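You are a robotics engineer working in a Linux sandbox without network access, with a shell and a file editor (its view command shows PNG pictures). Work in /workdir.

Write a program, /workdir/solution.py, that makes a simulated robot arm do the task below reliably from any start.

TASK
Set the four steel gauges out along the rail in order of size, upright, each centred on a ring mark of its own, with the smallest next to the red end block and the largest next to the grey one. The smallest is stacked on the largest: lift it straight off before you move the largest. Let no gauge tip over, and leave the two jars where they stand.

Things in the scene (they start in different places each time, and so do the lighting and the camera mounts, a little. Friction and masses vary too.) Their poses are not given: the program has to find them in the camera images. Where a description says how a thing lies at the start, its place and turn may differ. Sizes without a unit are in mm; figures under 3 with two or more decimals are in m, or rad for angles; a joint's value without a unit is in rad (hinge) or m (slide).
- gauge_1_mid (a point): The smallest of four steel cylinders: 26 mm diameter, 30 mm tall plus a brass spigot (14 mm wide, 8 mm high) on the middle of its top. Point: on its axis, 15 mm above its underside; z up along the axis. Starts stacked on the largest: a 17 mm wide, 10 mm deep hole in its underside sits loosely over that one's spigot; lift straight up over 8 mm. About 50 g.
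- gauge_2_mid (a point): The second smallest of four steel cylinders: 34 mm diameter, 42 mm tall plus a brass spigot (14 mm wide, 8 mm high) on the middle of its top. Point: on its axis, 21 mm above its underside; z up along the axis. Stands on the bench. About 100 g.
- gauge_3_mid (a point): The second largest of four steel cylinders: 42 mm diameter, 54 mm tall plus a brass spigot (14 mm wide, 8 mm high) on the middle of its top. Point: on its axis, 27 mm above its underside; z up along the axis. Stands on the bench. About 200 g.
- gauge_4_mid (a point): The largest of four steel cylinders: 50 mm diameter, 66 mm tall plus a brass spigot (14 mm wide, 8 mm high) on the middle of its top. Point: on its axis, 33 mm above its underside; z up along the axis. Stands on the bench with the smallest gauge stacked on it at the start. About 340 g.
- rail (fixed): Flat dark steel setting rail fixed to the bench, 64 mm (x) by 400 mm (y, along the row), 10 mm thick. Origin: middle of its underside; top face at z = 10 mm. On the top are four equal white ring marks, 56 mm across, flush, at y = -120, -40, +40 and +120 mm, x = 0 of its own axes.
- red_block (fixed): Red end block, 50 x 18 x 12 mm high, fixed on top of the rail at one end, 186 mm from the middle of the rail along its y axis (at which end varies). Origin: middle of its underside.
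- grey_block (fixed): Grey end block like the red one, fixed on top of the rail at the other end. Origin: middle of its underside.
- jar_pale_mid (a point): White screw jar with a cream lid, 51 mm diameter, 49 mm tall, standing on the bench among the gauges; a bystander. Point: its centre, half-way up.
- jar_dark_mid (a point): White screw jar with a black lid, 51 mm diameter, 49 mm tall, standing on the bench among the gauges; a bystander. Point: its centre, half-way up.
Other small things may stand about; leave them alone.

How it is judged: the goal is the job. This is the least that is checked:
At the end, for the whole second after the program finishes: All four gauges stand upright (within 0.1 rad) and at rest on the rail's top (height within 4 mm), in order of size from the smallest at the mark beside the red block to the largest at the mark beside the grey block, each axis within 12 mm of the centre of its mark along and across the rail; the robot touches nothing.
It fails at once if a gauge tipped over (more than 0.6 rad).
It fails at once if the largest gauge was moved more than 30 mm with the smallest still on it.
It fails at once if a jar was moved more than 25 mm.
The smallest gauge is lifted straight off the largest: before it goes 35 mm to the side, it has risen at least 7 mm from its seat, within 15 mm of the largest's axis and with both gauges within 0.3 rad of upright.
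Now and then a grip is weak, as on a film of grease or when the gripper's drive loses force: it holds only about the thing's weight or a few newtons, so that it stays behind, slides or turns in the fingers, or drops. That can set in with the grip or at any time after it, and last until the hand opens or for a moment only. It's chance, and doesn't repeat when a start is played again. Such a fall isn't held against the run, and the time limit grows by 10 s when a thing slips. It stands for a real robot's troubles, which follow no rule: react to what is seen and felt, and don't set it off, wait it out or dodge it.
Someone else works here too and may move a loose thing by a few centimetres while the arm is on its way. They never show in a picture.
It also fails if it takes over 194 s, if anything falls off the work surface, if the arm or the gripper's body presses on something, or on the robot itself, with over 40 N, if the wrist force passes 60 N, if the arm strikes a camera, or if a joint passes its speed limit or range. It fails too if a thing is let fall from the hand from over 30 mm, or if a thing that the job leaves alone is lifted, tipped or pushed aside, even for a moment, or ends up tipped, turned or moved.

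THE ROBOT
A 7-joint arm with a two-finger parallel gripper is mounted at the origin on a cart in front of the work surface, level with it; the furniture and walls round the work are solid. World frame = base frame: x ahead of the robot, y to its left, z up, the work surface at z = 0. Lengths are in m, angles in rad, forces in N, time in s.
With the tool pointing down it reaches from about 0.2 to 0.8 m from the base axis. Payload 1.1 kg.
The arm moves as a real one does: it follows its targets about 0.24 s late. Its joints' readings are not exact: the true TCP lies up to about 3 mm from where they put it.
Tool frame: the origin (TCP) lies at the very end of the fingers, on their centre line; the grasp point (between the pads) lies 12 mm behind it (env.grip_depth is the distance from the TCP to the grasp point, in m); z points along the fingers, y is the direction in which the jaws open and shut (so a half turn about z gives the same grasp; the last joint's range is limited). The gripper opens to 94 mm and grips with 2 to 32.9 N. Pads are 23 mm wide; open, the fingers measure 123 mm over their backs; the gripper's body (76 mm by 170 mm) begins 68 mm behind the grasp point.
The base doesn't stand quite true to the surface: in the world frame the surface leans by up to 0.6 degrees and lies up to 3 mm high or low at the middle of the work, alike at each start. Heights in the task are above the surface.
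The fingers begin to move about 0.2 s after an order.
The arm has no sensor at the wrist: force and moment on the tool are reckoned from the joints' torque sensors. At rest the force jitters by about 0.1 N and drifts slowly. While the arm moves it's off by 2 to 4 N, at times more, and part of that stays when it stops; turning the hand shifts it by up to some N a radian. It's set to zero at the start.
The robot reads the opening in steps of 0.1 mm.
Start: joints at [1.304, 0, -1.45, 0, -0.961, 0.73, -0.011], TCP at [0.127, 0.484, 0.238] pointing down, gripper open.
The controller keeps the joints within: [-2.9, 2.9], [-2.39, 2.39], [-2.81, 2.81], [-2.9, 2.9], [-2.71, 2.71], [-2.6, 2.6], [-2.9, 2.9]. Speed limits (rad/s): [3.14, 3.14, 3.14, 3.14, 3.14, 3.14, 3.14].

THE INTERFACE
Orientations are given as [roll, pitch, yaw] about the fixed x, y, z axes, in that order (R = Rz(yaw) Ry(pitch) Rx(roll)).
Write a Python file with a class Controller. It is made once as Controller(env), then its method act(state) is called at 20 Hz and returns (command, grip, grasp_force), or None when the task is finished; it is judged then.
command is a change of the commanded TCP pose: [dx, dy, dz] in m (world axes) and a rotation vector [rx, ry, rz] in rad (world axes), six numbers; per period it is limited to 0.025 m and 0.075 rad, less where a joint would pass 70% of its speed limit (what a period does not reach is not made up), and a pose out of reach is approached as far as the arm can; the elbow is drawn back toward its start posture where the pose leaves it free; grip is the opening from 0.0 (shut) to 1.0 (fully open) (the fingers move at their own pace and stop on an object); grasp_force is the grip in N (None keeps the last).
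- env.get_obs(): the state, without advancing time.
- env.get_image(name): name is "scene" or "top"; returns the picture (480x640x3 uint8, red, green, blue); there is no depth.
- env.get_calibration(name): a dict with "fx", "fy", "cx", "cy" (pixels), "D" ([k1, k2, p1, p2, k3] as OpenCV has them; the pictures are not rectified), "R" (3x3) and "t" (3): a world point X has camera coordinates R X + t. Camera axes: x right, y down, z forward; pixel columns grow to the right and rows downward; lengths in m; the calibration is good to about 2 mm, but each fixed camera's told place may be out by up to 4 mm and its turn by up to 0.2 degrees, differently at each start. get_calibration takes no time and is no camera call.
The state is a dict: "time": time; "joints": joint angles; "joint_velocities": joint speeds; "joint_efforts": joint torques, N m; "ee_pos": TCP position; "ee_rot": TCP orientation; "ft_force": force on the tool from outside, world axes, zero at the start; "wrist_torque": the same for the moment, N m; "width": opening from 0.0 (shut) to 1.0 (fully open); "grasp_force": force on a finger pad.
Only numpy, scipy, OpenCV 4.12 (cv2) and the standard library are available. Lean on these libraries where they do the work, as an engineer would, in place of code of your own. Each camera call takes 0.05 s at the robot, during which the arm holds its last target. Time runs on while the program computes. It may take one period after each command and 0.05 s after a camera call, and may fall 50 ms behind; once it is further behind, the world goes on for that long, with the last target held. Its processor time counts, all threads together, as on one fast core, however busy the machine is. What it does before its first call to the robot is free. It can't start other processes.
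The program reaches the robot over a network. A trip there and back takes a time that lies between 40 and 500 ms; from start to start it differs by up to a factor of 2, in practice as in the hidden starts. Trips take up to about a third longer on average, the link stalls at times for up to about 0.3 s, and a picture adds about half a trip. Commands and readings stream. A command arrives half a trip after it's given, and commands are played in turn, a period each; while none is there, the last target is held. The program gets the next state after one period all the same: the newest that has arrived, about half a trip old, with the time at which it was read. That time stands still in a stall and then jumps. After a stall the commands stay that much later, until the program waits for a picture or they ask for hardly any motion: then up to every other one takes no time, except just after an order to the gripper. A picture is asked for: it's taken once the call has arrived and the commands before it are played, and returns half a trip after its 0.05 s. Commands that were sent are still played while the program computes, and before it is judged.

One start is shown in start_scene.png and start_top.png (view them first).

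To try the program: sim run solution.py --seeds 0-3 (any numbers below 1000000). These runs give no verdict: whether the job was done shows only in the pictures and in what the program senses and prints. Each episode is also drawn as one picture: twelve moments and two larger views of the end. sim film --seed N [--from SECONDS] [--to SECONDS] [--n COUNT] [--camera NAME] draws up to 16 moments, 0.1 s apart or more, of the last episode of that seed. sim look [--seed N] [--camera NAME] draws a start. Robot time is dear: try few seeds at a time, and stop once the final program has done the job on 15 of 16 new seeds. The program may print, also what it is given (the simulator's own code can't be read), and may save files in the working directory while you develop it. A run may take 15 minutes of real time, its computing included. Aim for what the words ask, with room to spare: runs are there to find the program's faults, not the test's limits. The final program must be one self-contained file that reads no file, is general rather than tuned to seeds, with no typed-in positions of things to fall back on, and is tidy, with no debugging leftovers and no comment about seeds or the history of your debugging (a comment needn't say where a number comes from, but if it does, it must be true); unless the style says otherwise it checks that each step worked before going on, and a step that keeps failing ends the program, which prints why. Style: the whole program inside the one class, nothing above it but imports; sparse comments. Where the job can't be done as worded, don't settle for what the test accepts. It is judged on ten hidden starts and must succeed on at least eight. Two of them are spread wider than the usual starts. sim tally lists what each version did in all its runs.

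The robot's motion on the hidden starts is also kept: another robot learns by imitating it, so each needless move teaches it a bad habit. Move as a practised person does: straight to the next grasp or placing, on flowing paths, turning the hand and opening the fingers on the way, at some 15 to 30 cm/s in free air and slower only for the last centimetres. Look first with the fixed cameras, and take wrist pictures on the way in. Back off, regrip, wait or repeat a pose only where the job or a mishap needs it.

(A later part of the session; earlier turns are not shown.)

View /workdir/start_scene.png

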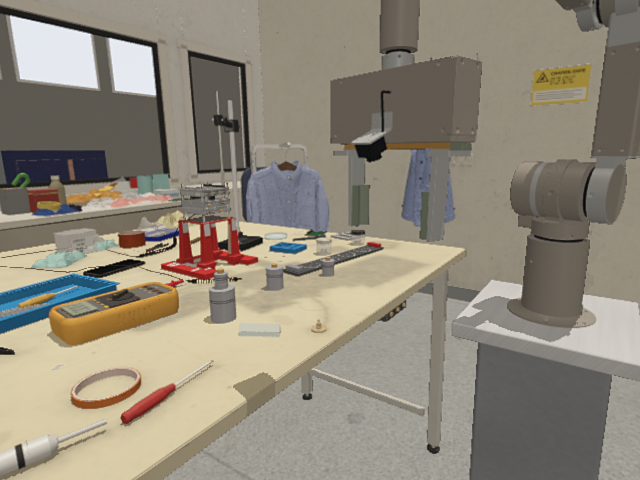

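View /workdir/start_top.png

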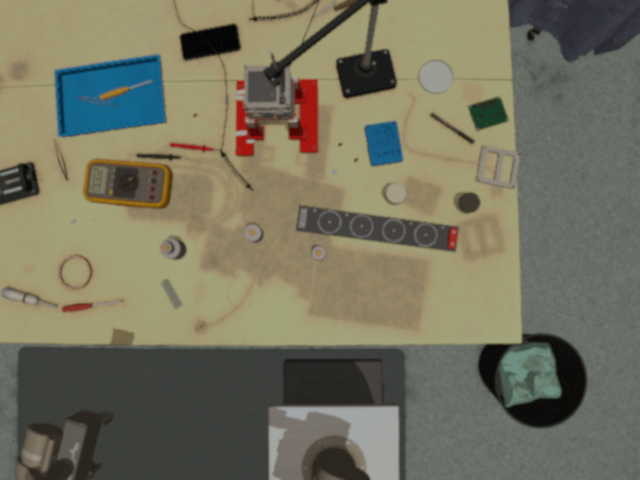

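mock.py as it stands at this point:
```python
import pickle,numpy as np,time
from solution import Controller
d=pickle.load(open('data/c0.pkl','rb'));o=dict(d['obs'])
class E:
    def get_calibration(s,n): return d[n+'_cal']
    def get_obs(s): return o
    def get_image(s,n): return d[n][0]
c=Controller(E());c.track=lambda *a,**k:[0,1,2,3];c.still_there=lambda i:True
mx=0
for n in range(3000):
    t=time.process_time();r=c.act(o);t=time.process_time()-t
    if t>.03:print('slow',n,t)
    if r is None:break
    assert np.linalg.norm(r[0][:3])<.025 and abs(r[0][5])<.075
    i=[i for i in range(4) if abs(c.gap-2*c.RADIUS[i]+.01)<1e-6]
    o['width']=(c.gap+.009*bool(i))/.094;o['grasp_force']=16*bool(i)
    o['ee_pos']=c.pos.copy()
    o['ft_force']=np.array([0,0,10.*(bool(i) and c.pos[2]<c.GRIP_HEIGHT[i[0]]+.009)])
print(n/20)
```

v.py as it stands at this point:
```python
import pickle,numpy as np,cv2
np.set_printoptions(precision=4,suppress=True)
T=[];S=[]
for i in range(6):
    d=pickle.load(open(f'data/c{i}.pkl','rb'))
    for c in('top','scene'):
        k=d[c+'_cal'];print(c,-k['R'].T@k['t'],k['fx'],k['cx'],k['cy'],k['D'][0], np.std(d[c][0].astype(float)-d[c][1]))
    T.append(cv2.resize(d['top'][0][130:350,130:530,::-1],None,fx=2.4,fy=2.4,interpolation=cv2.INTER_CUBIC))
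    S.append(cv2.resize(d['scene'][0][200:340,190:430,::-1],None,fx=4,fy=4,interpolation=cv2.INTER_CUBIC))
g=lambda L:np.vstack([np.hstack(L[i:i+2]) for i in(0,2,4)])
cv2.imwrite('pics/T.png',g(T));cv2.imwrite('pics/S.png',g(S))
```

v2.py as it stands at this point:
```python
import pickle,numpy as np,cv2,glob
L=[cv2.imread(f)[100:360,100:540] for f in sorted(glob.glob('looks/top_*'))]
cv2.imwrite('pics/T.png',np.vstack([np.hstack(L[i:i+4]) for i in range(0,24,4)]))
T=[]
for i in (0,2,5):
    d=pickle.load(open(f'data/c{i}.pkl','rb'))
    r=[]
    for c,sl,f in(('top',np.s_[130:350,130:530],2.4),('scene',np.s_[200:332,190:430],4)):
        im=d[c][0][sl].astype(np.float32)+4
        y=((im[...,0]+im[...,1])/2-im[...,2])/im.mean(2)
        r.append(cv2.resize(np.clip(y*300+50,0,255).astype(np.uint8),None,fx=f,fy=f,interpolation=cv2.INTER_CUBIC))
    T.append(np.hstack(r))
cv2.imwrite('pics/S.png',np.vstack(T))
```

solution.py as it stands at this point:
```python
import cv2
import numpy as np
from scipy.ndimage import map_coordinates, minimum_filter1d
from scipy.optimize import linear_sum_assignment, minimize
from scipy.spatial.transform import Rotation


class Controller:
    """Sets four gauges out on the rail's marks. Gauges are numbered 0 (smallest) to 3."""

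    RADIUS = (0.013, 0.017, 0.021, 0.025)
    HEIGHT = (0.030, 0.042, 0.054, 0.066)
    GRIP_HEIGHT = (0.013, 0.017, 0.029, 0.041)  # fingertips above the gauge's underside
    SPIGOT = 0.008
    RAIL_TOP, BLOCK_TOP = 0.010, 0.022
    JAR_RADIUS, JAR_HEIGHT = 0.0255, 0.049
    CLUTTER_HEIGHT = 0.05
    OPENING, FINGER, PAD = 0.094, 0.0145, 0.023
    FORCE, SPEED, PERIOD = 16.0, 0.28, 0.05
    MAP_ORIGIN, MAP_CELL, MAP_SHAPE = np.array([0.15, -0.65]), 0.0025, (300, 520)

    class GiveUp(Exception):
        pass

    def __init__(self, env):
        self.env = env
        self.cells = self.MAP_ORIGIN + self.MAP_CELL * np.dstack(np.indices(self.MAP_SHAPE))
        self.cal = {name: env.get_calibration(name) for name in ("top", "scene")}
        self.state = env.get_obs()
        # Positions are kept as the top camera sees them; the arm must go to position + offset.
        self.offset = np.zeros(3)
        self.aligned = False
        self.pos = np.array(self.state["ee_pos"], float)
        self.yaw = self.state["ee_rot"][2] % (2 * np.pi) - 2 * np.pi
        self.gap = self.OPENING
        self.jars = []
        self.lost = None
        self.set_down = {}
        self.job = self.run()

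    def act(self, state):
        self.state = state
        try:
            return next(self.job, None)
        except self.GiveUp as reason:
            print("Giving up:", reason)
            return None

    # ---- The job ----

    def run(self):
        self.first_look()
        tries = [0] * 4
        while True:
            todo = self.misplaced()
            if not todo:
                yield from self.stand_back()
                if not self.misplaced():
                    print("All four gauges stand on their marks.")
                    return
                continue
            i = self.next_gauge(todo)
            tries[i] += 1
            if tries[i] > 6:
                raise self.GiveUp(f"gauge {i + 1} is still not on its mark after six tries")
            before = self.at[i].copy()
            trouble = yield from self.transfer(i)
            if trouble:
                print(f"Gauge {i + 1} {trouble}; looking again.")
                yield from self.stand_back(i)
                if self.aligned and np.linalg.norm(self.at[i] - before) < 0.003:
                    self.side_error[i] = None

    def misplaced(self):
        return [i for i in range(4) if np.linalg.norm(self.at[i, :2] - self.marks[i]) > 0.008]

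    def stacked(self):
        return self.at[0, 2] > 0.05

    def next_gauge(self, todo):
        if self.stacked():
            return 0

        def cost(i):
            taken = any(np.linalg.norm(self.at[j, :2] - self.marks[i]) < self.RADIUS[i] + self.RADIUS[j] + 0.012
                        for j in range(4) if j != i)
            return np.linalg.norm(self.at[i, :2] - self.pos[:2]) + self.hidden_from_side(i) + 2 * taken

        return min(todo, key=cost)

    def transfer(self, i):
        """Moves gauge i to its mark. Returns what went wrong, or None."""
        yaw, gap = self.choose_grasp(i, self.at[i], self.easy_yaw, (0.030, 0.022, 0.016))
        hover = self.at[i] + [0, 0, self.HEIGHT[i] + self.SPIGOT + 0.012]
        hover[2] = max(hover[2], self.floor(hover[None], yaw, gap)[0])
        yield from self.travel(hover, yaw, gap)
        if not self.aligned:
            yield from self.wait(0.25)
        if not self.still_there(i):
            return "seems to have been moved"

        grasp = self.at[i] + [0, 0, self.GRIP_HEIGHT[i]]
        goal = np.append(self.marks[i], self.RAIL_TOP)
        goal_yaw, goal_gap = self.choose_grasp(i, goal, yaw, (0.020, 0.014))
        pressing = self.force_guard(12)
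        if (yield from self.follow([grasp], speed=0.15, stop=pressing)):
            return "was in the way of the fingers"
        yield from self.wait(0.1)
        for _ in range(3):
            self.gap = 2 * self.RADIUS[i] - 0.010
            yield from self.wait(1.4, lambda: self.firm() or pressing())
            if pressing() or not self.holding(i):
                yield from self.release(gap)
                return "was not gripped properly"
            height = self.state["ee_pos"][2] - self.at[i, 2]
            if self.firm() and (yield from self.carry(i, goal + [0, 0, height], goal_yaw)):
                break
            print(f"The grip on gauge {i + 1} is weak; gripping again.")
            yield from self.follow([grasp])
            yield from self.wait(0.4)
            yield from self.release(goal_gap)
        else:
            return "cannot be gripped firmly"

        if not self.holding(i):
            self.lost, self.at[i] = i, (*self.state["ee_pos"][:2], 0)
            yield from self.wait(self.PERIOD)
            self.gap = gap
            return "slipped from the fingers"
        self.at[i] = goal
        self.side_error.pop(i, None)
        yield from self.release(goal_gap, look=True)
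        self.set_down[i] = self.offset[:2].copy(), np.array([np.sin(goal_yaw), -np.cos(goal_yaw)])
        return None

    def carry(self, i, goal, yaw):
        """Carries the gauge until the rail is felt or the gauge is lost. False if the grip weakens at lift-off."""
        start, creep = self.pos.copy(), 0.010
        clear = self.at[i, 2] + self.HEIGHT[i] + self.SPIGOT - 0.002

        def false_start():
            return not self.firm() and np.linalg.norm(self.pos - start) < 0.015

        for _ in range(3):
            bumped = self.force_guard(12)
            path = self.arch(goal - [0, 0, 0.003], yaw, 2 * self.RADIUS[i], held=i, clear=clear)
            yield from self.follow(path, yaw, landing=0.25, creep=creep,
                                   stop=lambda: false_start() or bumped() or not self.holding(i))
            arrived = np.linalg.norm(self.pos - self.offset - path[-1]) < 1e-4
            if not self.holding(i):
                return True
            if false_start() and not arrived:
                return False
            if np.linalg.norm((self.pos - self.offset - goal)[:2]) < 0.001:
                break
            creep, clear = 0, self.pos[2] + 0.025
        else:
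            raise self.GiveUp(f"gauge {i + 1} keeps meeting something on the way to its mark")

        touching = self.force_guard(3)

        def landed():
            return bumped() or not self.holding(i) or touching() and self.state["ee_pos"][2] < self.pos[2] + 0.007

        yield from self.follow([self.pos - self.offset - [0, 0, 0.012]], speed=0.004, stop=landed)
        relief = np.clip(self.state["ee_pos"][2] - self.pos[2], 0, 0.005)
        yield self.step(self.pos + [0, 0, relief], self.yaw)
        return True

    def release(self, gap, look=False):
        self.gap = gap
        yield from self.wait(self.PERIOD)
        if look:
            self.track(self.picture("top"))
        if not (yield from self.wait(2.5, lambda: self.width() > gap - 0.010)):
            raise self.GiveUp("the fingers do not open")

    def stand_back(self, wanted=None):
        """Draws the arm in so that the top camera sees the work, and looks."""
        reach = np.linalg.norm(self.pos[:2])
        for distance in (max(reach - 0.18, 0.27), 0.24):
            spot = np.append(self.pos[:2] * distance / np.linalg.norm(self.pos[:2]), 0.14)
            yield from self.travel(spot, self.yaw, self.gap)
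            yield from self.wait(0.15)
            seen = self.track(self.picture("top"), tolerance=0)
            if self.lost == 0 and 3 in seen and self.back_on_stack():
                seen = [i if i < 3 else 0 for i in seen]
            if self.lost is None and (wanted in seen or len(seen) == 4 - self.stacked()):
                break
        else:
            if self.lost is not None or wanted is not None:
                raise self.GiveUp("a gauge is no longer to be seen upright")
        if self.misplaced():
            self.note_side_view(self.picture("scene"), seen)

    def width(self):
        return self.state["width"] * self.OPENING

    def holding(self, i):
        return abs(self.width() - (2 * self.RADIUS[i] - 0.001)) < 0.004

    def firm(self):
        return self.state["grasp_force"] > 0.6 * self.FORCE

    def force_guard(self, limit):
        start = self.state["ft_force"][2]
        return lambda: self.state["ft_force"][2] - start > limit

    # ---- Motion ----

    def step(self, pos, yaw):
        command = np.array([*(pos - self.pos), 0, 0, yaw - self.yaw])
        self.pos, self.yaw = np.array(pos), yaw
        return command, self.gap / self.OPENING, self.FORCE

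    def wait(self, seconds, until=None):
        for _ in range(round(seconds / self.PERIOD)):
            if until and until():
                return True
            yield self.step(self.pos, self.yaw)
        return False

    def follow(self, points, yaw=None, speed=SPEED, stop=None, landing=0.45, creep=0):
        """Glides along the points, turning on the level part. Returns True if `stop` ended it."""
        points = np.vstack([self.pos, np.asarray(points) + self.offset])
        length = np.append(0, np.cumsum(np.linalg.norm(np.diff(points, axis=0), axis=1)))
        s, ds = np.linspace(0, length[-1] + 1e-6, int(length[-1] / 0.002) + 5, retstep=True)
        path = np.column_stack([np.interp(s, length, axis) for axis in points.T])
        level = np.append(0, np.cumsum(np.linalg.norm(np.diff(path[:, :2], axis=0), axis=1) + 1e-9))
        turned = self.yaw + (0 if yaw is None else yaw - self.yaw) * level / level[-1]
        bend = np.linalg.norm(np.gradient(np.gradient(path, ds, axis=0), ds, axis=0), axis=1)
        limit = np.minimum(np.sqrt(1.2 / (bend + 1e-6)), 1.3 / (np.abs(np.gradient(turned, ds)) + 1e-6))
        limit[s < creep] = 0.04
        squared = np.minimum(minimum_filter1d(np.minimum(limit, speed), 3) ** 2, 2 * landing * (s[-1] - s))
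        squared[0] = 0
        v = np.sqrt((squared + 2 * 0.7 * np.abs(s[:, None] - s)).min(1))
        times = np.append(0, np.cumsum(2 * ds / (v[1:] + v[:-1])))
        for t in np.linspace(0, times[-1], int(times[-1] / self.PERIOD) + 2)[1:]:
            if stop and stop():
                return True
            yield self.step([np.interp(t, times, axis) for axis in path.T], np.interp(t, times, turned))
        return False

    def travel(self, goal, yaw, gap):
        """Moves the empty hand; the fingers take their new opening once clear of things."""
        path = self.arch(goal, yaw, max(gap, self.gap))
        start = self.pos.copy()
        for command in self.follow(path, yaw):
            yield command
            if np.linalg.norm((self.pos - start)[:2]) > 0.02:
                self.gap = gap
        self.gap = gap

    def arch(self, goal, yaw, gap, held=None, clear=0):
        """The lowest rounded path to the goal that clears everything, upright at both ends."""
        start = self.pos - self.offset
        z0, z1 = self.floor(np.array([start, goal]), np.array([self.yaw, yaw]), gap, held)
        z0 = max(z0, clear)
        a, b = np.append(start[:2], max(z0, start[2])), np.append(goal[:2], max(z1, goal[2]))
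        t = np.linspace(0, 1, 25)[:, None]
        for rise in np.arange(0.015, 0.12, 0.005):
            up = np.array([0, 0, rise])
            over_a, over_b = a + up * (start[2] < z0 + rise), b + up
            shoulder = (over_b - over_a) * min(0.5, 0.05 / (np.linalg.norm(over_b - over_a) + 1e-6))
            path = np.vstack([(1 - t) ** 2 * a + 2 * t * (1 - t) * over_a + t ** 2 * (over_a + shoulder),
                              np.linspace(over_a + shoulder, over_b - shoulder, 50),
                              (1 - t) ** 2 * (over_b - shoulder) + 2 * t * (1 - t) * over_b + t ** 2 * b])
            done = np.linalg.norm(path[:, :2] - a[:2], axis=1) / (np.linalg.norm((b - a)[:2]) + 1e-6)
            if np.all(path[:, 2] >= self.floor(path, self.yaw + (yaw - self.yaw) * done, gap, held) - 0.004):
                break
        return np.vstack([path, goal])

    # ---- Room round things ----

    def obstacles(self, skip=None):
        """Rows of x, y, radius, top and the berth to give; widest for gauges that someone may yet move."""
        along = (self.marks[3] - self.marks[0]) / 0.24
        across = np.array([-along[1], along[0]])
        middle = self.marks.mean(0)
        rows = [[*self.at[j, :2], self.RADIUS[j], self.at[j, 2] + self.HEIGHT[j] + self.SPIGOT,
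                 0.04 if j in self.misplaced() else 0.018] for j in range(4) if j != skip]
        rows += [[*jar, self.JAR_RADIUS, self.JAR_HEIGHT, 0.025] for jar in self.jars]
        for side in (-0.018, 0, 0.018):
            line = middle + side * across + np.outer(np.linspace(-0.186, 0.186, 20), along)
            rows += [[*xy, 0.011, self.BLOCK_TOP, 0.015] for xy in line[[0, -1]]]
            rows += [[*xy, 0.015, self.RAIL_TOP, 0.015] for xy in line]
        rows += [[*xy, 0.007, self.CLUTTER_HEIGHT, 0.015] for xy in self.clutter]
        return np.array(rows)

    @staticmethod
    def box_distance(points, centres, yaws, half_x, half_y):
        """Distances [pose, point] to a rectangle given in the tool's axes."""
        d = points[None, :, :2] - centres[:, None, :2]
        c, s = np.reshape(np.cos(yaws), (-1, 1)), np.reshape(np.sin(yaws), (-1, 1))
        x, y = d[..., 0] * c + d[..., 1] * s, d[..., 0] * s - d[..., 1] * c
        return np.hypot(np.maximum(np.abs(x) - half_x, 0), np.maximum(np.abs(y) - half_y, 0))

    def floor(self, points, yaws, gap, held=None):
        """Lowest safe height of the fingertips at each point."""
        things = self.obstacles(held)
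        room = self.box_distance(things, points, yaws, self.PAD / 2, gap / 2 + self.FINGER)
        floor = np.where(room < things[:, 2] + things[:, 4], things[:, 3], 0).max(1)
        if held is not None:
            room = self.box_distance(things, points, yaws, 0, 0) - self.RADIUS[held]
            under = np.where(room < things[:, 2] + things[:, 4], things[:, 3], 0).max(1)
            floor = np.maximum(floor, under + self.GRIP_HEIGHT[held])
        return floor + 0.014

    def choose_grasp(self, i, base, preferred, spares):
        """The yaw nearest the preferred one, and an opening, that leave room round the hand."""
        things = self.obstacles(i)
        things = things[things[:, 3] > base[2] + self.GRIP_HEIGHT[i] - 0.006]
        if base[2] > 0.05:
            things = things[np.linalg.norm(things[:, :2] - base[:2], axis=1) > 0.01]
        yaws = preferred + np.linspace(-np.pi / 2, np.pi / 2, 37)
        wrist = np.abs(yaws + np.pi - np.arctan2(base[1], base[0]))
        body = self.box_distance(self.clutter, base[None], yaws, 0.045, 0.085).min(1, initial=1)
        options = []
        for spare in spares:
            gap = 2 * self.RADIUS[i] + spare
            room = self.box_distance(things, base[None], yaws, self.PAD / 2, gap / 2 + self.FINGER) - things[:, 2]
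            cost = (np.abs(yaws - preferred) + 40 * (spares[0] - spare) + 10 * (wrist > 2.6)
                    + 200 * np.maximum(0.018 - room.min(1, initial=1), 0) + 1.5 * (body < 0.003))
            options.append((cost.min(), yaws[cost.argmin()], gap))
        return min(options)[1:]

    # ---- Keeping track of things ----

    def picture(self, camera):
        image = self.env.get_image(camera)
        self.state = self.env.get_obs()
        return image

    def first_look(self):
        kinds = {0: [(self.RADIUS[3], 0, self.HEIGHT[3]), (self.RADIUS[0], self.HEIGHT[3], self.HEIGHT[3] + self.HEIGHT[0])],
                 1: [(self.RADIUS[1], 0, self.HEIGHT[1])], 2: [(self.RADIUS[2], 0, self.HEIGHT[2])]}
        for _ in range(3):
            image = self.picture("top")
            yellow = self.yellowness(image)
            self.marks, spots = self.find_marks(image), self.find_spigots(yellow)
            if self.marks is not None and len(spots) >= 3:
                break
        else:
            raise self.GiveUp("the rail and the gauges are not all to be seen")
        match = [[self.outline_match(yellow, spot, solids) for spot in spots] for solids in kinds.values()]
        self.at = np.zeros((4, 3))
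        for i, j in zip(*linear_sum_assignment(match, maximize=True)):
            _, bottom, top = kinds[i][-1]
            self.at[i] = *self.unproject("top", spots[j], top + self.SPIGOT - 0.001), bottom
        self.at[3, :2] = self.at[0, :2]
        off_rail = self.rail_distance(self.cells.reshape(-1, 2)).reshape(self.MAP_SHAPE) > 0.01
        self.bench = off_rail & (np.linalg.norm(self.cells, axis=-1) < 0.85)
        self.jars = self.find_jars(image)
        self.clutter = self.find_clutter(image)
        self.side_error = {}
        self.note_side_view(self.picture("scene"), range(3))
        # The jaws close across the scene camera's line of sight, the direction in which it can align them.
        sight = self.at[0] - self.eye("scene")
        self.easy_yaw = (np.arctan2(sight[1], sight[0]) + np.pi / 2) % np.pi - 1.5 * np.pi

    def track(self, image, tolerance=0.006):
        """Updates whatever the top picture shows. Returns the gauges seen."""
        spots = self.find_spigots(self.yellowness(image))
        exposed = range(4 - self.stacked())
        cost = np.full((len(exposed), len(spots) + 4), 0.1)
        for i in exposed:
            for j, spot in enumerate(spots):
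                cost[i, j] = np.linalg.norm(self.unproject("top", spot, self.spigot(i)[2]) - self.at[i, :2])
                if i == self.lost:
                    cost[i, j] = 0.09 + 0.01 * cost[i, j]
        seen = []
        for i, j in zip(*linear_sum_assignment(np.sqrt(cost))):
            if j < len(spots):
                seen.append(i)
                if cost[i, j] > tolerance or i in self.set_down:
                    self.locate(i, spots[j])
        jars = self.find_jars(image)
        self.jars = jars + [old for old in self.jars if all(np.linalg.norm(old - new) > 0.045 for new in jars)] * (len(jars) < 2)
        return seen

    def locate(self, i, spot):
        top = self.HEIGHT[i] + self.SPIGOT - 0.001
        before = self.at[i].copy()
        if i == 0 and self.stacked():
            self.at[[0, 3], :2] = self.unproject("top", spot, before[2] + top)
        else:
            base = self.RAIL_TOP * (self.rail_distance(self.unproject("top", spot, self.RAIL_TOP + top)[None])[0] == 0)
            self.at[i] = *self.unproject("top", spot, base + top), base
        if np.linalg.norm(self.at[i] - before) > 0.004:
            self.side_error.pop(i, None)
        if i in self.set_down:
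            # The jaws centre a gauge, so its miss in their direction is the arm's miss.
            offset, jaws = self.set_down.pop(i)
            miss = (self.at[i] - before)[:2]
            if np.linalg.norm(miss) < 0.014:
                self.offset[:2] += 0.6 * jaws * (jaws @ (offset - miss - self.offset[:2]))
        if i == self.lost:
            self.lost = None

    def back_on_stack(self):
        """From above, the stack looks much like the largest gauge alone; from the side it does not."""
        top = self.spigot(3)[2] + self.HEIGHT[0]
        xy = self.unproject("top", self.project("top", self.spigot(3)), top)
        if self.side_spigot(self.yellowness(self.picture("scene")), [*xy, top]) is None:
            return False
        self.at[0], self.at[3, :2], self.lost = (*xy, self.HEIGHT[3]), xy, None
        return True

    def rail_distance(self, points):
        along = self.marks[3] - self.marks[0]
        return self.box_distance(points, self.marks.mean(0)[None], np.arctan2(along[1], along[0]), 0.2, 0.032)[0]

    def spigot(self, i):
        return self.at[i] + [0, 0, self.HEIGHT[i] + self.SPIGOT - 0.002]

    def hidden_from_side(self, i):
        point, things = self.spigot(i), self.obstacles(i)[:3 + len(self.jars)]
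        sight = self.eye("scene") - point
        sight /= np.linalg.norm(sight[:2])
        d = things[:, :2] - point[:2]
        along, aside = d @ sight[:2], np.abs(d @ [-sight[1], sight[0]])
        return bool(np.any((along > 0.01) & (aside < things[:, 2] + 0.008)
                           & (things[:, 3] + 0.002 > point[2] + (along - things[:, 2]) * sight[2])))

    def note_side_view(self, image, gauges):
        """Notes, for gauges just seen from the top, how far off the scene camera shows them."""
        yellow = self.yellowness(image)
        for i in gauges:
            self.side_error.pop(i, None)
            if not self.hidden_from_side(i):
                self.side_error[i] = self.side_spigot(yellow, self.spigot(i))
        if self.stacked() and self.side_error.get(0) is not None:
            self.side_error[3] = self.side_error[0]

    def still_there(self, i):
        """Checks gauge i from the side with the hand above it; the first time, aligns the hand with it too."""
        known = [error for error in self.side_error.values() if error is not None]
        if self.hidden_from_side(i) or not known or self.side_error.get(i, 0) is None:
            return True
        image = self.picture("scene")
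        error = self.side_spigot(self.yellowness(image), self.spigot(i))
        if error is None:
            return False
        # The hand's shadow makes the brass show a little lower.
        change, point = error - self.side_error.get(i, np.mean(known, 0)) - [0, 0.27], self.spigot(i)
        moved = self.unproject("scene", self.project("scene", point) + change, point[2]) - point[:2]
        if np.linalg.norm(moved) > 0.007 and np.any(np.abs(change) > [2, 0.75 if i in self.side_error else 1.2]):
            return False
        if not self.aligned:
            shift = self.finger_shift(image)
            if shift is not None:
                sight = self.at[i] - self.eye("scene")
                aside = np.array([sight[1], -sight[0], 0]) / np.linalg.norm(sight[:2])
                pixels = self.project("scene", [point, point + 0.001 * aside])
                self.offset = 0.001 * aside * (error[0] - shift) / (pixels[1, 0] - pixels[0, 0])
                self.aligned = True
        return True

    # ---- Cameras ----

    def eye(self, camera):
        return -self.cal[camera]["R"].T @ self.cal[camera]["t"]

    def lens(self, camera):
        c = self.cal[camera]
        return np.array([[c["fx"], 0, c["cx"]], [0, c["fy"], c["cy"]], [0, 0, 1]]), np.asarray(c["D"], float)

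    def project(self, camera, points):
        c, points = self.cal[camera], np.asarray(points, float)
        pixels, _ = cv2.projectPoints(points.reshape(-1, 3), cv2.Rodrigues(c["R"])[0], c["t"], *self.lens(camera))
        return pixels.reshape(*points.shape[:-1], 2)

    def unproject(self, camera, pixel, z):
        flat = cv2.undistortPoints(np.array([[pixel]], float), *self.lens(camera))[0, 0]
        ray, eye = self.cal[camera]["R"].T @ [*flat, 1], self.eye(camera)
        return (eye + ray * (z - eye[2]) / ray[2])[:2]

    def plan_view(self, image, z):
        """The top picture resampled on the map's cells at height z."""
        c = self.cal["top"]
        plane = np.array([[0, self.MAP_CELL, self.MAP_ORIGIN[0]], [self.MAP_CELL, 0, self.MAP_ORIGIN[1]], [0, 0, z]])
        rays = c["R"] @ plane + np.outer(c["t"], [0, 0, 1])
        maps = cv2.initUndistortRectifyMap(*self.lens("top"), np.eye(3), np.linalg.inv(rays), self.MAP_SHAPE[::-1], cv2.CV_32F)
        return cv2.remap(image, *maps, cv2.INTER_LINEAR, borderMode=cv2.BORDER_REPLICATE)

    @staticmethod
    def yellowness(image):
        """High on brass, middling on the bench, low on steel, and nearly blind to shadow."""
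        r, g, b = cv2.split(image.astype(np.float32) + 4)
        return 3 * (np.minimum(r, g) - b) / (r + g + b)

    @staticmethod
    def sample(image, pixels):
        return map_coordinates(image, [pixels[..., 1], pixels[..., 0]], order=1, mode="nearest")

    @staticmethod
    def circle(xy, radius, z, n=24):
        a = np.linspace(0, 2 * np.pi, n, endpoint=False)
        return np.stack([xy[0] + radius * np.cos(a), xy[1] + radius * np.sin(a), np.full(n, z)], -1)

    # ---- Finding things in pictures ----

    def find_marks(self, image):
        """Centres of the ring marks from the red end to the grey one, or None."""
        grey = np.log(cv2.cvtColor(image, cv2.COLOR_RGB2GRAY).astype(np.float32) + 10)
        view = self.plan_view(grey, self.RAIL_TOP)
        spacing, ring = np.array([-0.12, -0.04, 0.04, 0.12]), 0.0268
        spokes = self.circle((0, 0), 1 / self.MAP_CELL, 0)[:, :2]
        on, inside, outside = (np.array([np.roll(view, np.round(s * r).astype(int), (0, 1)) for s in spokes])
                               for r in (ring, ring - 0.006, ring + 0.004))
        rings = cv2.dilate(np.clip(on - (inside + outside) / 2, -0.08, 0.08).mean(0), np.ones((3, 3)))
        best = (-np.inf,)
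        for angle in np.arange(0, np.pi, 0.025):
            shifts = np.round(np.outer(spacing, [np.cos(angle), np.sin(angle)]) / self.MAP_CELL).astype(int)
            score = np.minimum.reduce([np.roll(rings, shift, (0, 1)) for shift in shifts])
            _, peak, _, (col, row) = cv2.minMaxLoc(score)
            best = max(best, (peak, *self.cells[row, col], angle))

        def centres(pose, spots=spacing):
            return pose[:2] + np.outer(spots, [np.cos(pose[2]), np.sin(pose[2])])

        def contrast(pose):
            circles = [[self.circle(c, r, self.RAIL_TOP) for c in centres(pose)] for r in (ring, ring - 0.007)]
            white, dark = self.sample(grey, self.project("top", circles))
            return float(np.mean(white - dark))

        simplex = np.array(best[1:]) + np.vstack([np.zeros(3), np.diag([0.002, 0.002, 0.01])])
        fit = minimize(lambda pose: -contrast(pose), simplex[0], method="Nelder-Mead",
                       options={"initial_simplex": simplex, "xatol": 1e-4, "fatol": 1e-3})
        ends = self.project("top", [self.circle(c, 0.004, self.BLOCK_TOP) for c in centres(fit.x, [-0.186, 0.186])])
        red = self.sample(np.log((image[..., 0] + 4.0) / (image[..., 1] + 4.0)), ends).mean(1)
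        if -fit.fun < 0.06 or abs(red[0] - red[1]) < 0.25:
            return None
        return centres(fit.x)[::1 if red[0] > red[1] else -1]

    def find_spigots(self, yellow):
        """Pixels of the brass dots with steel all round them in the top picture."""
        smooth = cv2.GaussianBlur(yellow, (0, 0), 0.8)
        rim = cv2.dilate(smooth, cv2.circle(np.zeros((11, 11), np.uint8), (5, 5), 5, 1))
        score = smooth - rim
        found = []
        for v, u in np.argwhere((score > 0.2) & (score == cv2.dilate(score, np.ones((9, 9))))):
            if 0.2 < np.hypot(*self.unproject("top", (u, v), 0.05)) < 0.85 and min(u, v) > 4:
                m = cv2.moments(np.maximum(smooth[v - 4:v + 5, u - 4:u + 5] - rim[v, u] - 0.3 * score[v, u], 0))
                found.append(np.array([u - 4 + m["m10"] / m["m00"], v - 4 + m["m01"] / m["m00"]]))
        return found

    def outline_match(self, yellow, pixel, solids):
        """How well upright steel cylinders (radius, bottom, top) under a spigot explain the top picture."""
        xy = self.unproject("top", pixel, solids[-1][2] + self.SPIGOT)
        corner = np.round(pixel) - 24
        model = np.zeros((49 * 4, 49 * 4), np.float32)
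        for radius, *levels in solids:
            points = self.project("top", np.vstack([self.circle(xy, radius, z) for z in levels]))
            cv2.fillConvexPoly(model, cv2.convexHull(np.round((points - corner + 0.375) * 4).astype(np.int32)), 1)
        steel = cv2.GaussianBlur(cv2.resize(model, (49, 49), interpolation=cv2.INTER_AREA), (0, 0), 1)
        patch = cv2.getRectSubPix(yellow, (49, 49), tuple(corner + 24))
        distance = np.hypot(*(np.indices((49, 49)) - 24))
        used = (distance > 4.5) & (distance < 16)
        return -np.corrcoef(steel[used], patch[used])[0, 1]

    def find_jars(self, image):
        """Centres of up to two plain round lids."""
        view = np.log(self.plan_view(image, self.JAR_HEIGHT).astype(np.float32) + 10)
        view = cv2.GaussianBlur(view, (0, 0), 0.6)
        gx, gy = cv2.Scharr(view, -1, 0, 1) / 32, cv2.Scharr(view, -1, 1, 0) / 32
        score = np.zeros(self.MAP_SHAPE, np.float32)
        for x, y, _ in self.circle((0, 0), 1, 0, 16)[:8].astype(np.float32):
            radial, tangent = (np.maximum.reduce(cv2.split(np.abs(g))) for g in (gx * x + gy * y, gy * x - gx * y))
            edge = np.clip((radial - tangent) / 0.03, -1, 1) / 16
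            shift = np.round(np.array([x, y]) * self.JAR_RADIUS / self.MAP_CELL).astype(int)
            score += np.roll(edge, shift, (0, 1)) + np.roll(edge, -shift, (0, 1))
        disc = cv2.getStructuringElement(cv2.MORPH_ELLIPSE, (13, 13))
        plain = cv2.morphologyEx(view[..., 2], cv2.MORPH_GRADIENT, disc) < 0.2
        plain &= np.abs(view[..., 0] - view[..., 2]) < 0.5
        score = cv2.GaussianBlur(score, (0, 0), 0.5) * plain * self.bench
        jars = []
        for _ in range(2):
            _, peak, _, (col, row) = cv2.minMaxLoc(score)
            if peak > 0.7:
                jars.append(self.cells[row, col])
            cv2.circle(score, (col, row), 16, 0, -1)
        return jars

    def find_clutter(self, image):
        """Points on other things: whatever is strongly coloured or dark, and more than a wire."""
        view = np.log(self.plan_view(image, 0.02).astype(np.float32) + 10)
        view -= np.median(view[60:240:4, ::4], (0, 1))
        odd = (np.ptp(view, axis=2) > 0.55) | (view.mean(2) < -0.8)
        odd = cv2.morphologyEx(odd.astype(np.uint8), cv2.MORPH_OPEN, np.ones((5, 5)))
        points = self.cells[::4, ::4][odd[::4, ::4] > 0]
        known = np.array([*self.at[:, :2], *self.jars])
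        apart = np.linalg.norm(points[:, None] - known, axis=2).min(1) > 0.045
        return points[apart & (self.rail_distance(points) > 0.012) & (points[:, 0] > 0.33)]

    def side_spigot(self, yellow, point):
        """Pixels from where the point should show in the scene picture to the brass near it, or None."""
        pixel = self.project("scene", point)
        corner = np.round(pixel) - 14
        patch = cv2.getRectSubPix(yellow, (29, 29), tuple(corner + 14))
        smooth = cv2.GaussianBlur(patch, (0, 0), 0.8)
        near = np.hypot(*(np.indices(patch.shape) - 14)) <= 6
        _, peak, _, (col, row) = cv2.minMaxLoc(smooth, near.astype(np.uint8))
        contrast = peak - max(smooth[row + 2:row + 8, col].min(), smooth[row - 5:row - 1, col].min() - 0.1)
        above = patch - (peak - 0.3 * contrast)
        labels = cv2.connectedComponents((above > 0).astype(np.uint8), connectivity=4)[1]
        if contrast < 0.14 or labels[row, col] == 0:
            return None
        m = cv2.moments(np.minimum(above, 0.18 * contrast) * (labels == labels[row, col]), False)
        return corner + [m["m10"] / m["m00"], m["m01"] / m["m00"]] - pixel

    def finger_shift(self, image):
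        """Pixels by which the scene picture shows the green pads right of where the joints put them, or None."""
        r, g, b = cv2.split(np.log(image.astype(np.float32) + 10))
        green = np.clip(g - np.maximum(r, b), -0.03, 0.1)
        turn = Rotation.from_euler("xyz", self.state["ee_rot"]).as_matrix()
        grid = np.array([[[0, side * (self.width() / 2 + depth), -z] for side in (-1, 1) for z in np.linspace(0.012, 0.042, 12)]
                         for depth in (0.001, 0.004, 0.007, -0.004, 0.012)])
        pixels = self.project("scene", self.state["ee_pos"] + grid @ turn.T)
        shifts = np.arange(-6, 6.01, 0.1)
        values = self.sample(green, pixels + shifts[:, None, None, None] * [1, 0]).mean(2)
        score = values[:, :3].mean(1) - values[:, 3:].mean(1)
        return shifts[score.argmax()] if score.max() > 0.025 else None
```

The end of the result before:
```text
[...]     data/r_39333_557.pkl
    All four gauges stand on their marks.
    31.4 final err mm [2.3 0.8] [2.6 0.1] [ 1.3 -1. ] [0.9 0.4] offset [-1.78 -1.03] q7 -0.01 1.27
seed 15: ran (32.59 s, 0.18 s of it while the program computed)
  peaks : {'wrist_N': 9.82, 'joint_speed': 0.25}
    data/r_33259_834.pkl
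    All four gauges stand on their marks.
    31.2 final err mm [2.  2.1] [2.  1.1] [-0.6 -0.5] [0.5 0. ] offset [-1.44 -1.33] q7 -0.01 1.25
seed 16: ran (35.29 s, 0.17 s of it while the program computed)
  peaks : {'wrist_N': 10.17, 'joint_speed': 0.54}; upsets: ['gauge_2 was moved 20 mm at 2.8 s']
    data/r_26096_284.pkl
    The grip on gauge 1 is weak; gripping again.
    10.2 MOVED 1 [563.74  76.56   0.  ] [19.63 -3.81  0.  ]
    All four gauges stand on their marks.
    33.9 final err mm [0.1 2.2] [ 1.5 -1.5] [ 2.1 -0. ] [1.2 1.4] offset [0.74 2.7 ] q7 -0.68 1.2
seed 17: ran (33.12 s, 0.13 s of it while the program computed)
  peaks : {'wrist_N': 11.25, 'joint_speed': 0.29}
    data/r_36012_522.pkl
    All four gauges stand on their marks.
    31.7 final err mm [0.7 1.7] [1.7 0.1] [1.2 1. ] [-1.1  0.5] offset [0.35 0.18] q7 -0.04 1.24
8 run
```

```bash
cd /workdir; ls -t pics | head -9; cat > v8.py <<'E'
import pickle,numpy as np,cv2,sys
R=[]
for f in sys.argv[1:]:
    L=pickle.load(open(f,'rb'))['log'];t=np.array([s['time'] for s in L]);P=np.array([s['ee_pos'] for s in L]);k=np.r_[True,np.diff(t)>.02];t=t[k];P=P[k];L=[s for s,q in zip(L,k) if q]
    v=np.linalg.norm(np.gradient(P,t,axis=0),axis=1);Q=np.abs([s['joint_velocities'] for s in L]);print(Q.max(0).round(2),t[Q.argmax(0)].round(1), 'still %.1f of %.1f'%(np.gradient(t)[v<.01].sum(),t[-1]))
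    im=np.full((300,1800,3),255,np.uint8)
    for x in range(36):cv2.line(im,(x*50,0),(x*50,300),(225,)*3)
    for y,c in((v*900,(0,0,255)),(P[:,2]*1500,(255,0,0)),(np.array([s['width']*100 for s in L]),(0,150,0)),(np.array([s['ee_rot'][2]%6.283*50 for s in L]),(0,0,0))):cv2.polylines(im,[np.c_[t*50,295-y].astype(np.int32)],False,c)
    R.append(im)
cv2.imwrite('pics/T.png',np.vstack(R))
E
python3 v8.py data/r_26096_284.pkl data/r_16663_620.pkl data/r_39409_834.pkl; cp $(ls -t pics/film_*_16.png | head -1) pics/S.png
```

View /workdir/pics/T.png

View /workdir/pics/S.png

```text
film_32_17.png
film_32_16.png
film_32_15.png
film_32_14.png
film_32_13.png
film_32_12.png
film_32_11.png
film_32_10.png
part_0_4.png
[0.56 0.8  0.57 0.03 0.38 0.24 1.69] [24.9 33.2 21.8 20.5 33.2 15.3 18.4] still 10.2 of 33.6
[0.63 0.79 0.74 0.01 0.36 0.3  0.92] [ 2.2 30.4 16.  26.3 30.4  6.9 27.2] still 9.0 of 30.8
[0.55 0.76 0.87 0.02 0.32 0.42 0.59] [ 2.  30.4  6.8 22.8 30.4  6.8  3.2] still 9.7 of 30.8
```

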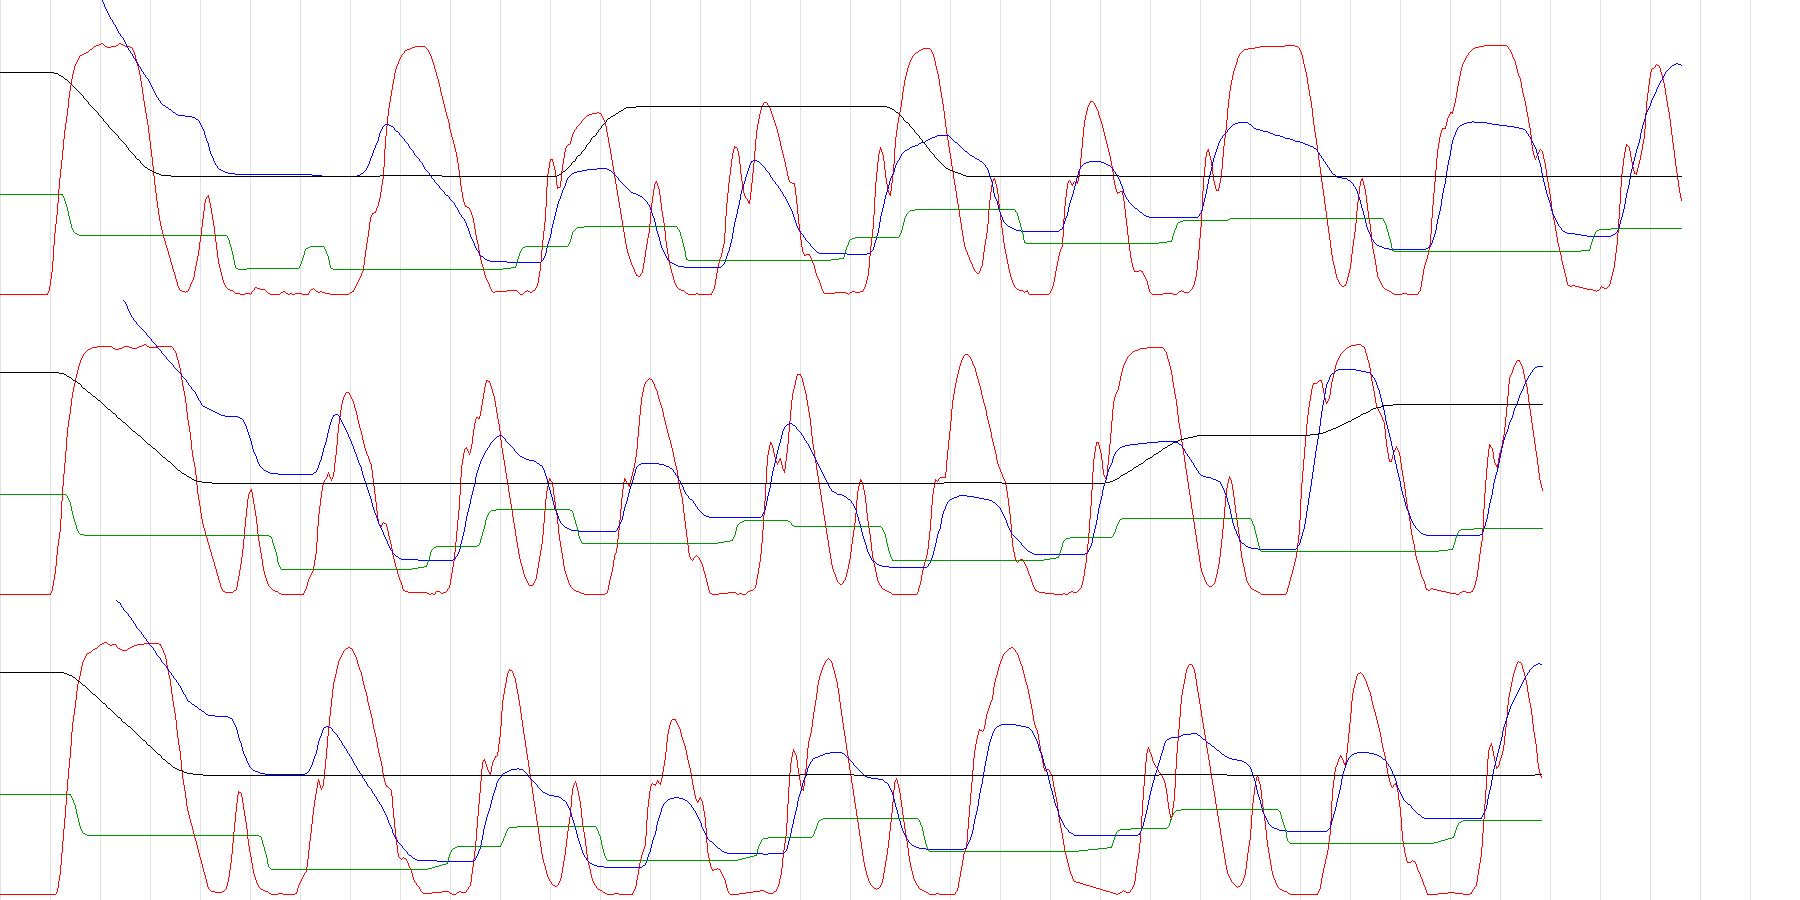

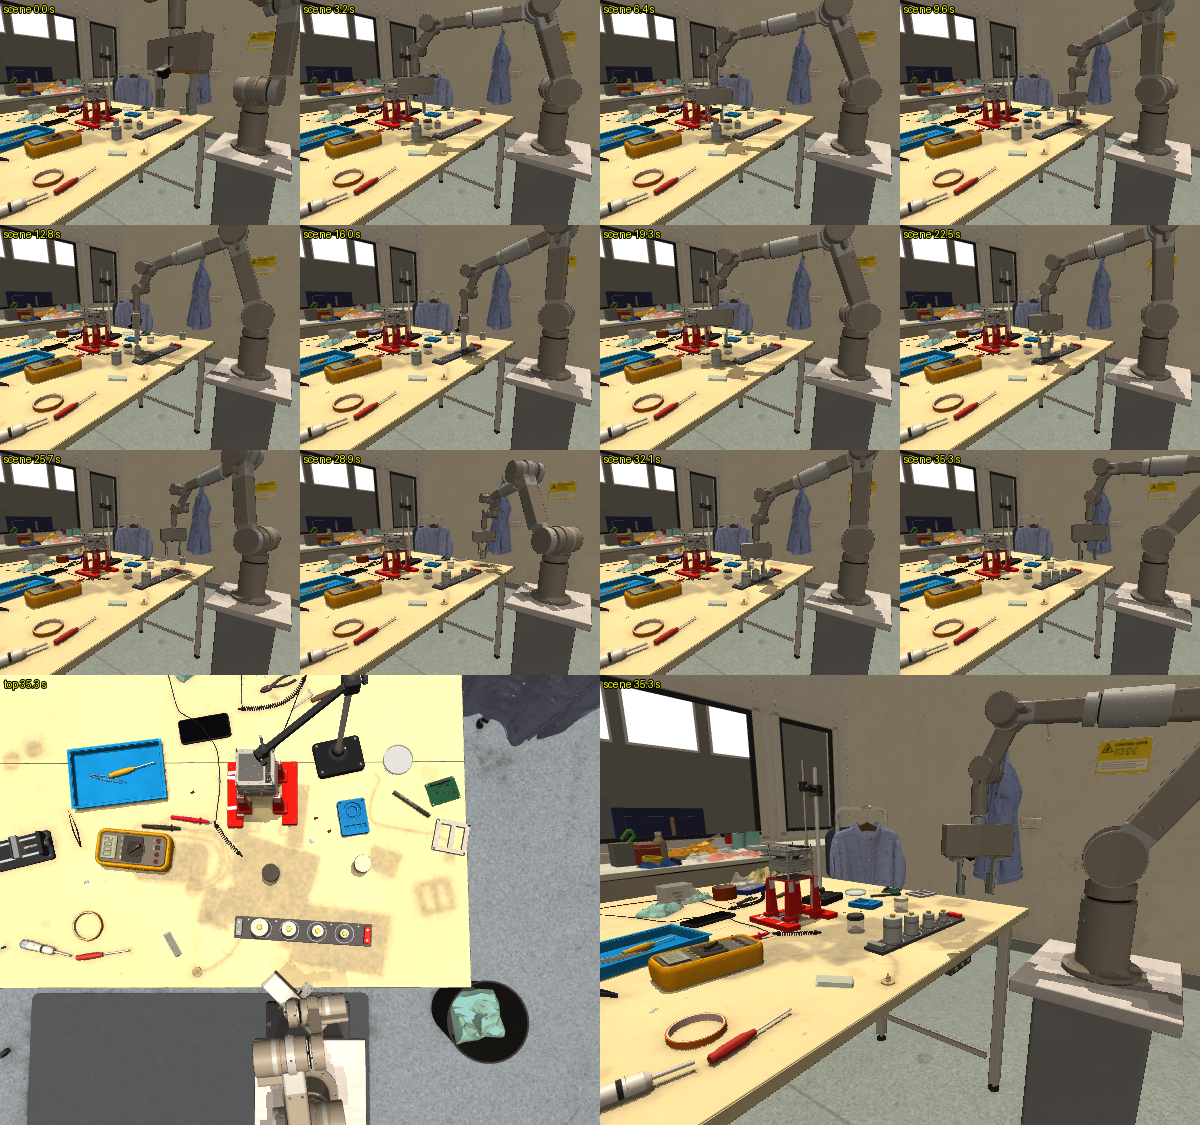

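```bash
cd /workdir; python3 - <<'E'
s=open('solution.py').read()
def rep(a,b):
    global s
    assert s.count(a)==1,a
    s=s.replace(a,b)
def block(a,b,new):
    global s
    i=s.index(a);j=s.index(b,i) if b else len(s)
    s=s[:i]+new+s[j:]
block("    def arch(","    # ---- Room round",'''    def arch(self, goal, yaw, gap, held=None, clear=0):
        """The lowest rounded path to the goal that clears everything and is vertical at both ends."""
        start = self.pos - self.offset
        span = np.linalg.norm((goal - start)[:2]) + 1e-6
        shoulder = min(0.5, 0.05 / span)
        t = np.linspace(0, 1, 25)
        done = np.concatenate([shoulder * t ** 2, np.linspace(shoulder, 1 - shoulder, 50), 1 - shoulder * (1 - t) ** 2])
        path = start + np.outer(done, goal - start)
        floor = self.floor(path, self.yaw + (yaw - self.yaw) * done, gap, held)
        leave = max(floor[done * span < 0.012].max(), clear)
        ends = np.array([max(leave, start[2]), max(floor[(1 - done) * span < 0.012].max(), goal[2])])
        # A straight line between two corners, each rounded off down to its end; the corners' heights are sought.
        rounding = np.zeros((len(done), 2))
        rounding[:25, 0], rounding[-25:, 1] = (1 - t) ** 2, t ** 2
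        line = np.column_stack([1 - done, done]) - rounding
        lowest = max(start[2], leave + 0.015), ends[1] + 0.015
        corners = linprog([1, 1], -line, rounding @ ends - floor + 0.002, bounds=[(z, None) for z in lowest]).x
        path[:, 2] = line @ corners + rounding @ ends
        return np.vstack([path, goal])

''')
rep("linear_sum_assignment, minimize","linear_sum_assignment, linprog, minimize")
rep("1.3 / (np.abs","1.15 / (np.abs")
rep('''                if self.aligned and np.linalg.norm(self.at[i] - before) < 0.003:
                    self.side_error[i] = None
''','''                if np.linalg.norm(self.at[i] - before) < 0.003:
                    self.confirmed.add(i)
''')
rep("        self.set_down = {}\n","        self.set_down = {}\n        self.confirmed = set()\n")
rep('''        if error is None:
            return False
''','''        if error is None:
            return i in self.confirmed
''')
rep('''        if np.linalg.norm(moved) > 0.007 and np.any(np.abs(change) > [2, 0.75 if i in self.side_error else 1.2]):
''','''        noise = [2, 0.75 if i in self.side_error else 1.2]
        if np.linalg.norm(moved) > 0.007 and np.any(np.abs(change) > noise) and i not in self.confirmed:
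''')
rep("self.obstacles(i)[:3 + len(self.jars)]","self.obstacles(i)")
rep('''            if pressing() or not self.holding(i):
                yield from self.release(gap)
''','''            if pressing() or not self.fits(i):
                if i in (1, 2) and self.fits(3 - i):
                    self.at[[1, 2]] = self.at[[2, 1]]
                    self.side_error.pop(3 - i, None)
                    self.side_error.pop(i, None)
                yield from self.release(gap)
''')
rep('''            height = self.state''','''            # Commands are relative, so any part of them that the arm could not follow has to be written off.
            if np.linalg.norm((self.state["ee_pos"] - self.pos)[:2]) > 0.005:
                self.pos[:2] = self.state["ee_pos"][:2]
            height = self.state''')
rep('''            yield from self.wait(self.PERIOD)
            self.gap = gap
            return "slipped''','''            return "slipped''')
rep('''    def holding(self, i):
        return abs(self.width() - (2 * self.RADIUS[i] - 0.001)) < 0.004
''','''    def fits(self, i):
        return abs(self.width() - (2 * self.RADIUS[i] - 0.001)) < 0.004

    def holding(self, i):
        return self.width() > 2 * self.RADIUS[i] - 0.005
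''')
rep('''            if self.lost is not None or wanted is not None:
                raise self.GiveUp("a gauge is no longer to be seen upright")''','''            raise self.GiveUp("a gauge is no longer to be seen upright")''')
rep('''            arrived = np.linalg.norm(self.pos - self.offset - path[-1]) < 1e-4
''','')
rep("            if false_start() and not arrived:","            if false_start() and self.pos[2] >= start[2]:")
open('solution.py','w').write(s)
E
python3 mock.py
cat > v9.py <<'E'
import pickle,glob,cv2,numpy as np,itertools
from solution import Controller
D=[pickle.load(open(f'data/c{i}.pkl','rb')) for i in range(6)]
L=[(d['top'][0],d['top_cal']) for d in D]+[(cv2.imread(f)[...,::-1].copy(),D[0]['top_cal']) for f in sorted(glob.glob('looks/top_*'))]
kinds=[[(.025,0,.066),(.013,.066,.096)],[(.017,0,.042)],[(.021,0,.054)]];M=[]
for im,cal in L:
    c=Controller.__new__(Controller);c.cal={'top':cal};Y=c.yellowness(im);sp=c.find_spigots(Y)
    m=np.array([[c.outline_match(Y,s,k) for s in sp] for k in kinds]);s=sorted(m[range(3),p].sum() for p in itertools.permutations(range(len(sp)),3));M.append(s[-1]-s[-2])
print(np.sort(M)[:6])
for f,t,p in(('r_38712_379',13.1,(542,223)),('r_28342_516',16,(615,-261)),('r_32186_608',8.3,(683,101)),('r_39409_834',2.8,(607,162)),('r_26096_284',2.8,(564,77)),('r_30734_66',16.3,(557,384))):
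    s=min(pickle.load(open(f'data/{f}.pkl','rb'))['log'],key=lambda s:abs(s['time']-t));print(np.linalg.norm(s['ee_pos']*1000-[*p,21]))
E
python3 v9.py
cat > faults.py <<'E'


Dev = Controller
class Controller(Dev):
    done=()
    def once(self,k):
        if k in self.done: return False
        self.done+=(k,);self.say('INJECT',k);return True
    fake=0
    def transfer(self,i):
        if i==1 and self.once('nudge'):
            s=(self.at[1]-self.eye('scene'))[:2];self.at[1,:2]+=.02*s/np.linalg.norm(s)
        return (yield from super().transfer(i))
    def step(self,pos,yaw):
        c,g,f=super().step(pos,yaw)
        if self.tag=='c0' and pos[2]>.085 and self.once('stay'): self.fake=13
        if self.tag=='c3' and np.linalg.norm(pos[:2]-self.at[3,:2])>.025 and self.once('drop'): self.fake=5
        if self.fake: self.fake-=1;g+=.014/.094
        return c,g,f
E
cat solution.py devtail.py faults.py > devf.py; sim run devf.py --seeds 18-20 | grep -v -e '^  printed' -e 'drawn, picture' | sed 's/(forces smoothed.*limit)//'
```

```text
slow 0 0.21786162300000012
All four gauges stand on their marks.
37.95
[0.09268969 0.11593336 0.12494771 0.14506223 0.15513147 0.15546239]
195.37714243393572
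197.75104707197596
197.05951395845693
258.3877533928561
265.66922404705866
293.1310892660814
seed 18: ran (49.18 s, 0.2 s of it while the program computed)
  peaks : {'wrist_N': 7.81, 'joint_speed': 0.27}; upsets: ['gauge_2 was moved 35 mm at 13.9 s']
    data/r_40210_242.pkl
    5.7 INJECT stay
    6.8 WEAK carry 0 force 0.0 width 24.3 30.0
    6.8 trouble 0 slipped from the fingers
    Gauge 1 slipped from the fingers; looking again.
    15.5 MOVED 1 [641.76 230.96   0.  ] [30.26 16.37  0.  ]
    15.5 JAR [0.58 0.29] [array([0.61, 0.3 ]), array([ 0.66, -0.31])]
    15.7 INJECT nudge
    17.4 trouble 1 seems to have been moved
    Gauge 2 seems to have been moved; looking again.
    19.1 MOVED 1 [686.98 234.07   0.  ] [-14.96  13.25   0.  ]
    19.1 JAR [0.24 0.1 ] [array([0.58, 0.29]), array([ 0.66, -0.31])]
    25.5 JAR [0.61 0.3 ] [array([ 0.66, -0.31]), array([0.24, 0.1 ])]
    The grip on gauge 3 is weak; gripping again.
    37.6 INJECT drop
    38.3 WEAK carry 3 force 0.0 width 45.9 53.9
    38.3 trouble 3 slipped from the fingers
    Gauge 4 slipped from the fingers; looking again.
    40.1 MOVED 3 [533.61 -65.23   0.  ] [ 24.21 -56.72   0.  ]
    All four gauges stand on their marks.
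    47.8 final err mm [ 2.9 -0.7] [0.4 0.4] [ 1.3 -0.5] [-0.9 -1.2] offset [-3.02 -1.83] q7 -0.01 1.44
seed 19: ran (23.67 s, 0.19 s of it while the program computed)
  peaks : {'wrist_N': 3.97, 'joint_speed': 0.25}
    data/r_31376_781.pkl
    5.7 INJECT stay
    6.8 WEAK carry 0 force 0.0 width 24.3 30.0
    6.8 trouble 0 slipped from the fingers
    Gauge 1 slipped from the fingers; looking again.
    18.7 INJECT drop
    19.4 WEAK carry 3 force 0.0 width 48.4 53.9
    19.4 trouble 3 slipped from the fingers
    Gauge 4 slipped from the fingers; looking again.
    Giving up: a gauge is no longer to be seen upright
    22.3 final err mm [1.9 0.6] [154.8 255.7] [103.7 -65.7] [  72.6 -181.2] offset [-3.5  -2.26] q7 -0.01 1.04
seed 20: ran (53.5 s, 0.22 s of it while the program computed)
  peaks : {'wrist_N': 9.97, 'joint_speed': 0.28}; upsets: ['gauge_2 was moved 26 mm at 6.7 s']
    data/r_12506_665.pkl
    5.6 INJECT stay
    6.8 WEAK carry 0 force 0.0 width 21.0 30.0
    6.8 trouble 0 slipped from the fingers
    Gauge 1 slipped from the fingers; looking again.
    8.6 MOVED 1 [567.78 -74.08   0.  ] [-21.33  15.74   0.  ]
    16.7 INJECT nudge
    18.3 trouble 1 seems to have been moved
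    Gauge 2 seems to have been moved; looking again.
    20.1 MOVED 1 [557.52 -75.     0.  ] [-11.02  16.64   0.  ]
    The grip on gauge 2 is weak; gripping again.
    40.0 INJECT drop
    40.8 WEAK carry 3 force 0.0 width 48.5 53.9
    40.8 trouble 3 slipped from the fingers
    Gauge 4 slipped from the fingers; looking again.
    42.6 MOVED 3 [576.1  207.94   0.  ] [60.82 11.72  0.  ]
    All four gauges stand on their marks.
    52.0 final err mm [ 0.3 -1. ] [ 0.8 -0.5] [ 0.9 -0.1] [ 0.9 -0.1] offset [2.14 2.43] q7 -0.01 1.07
3 run
```

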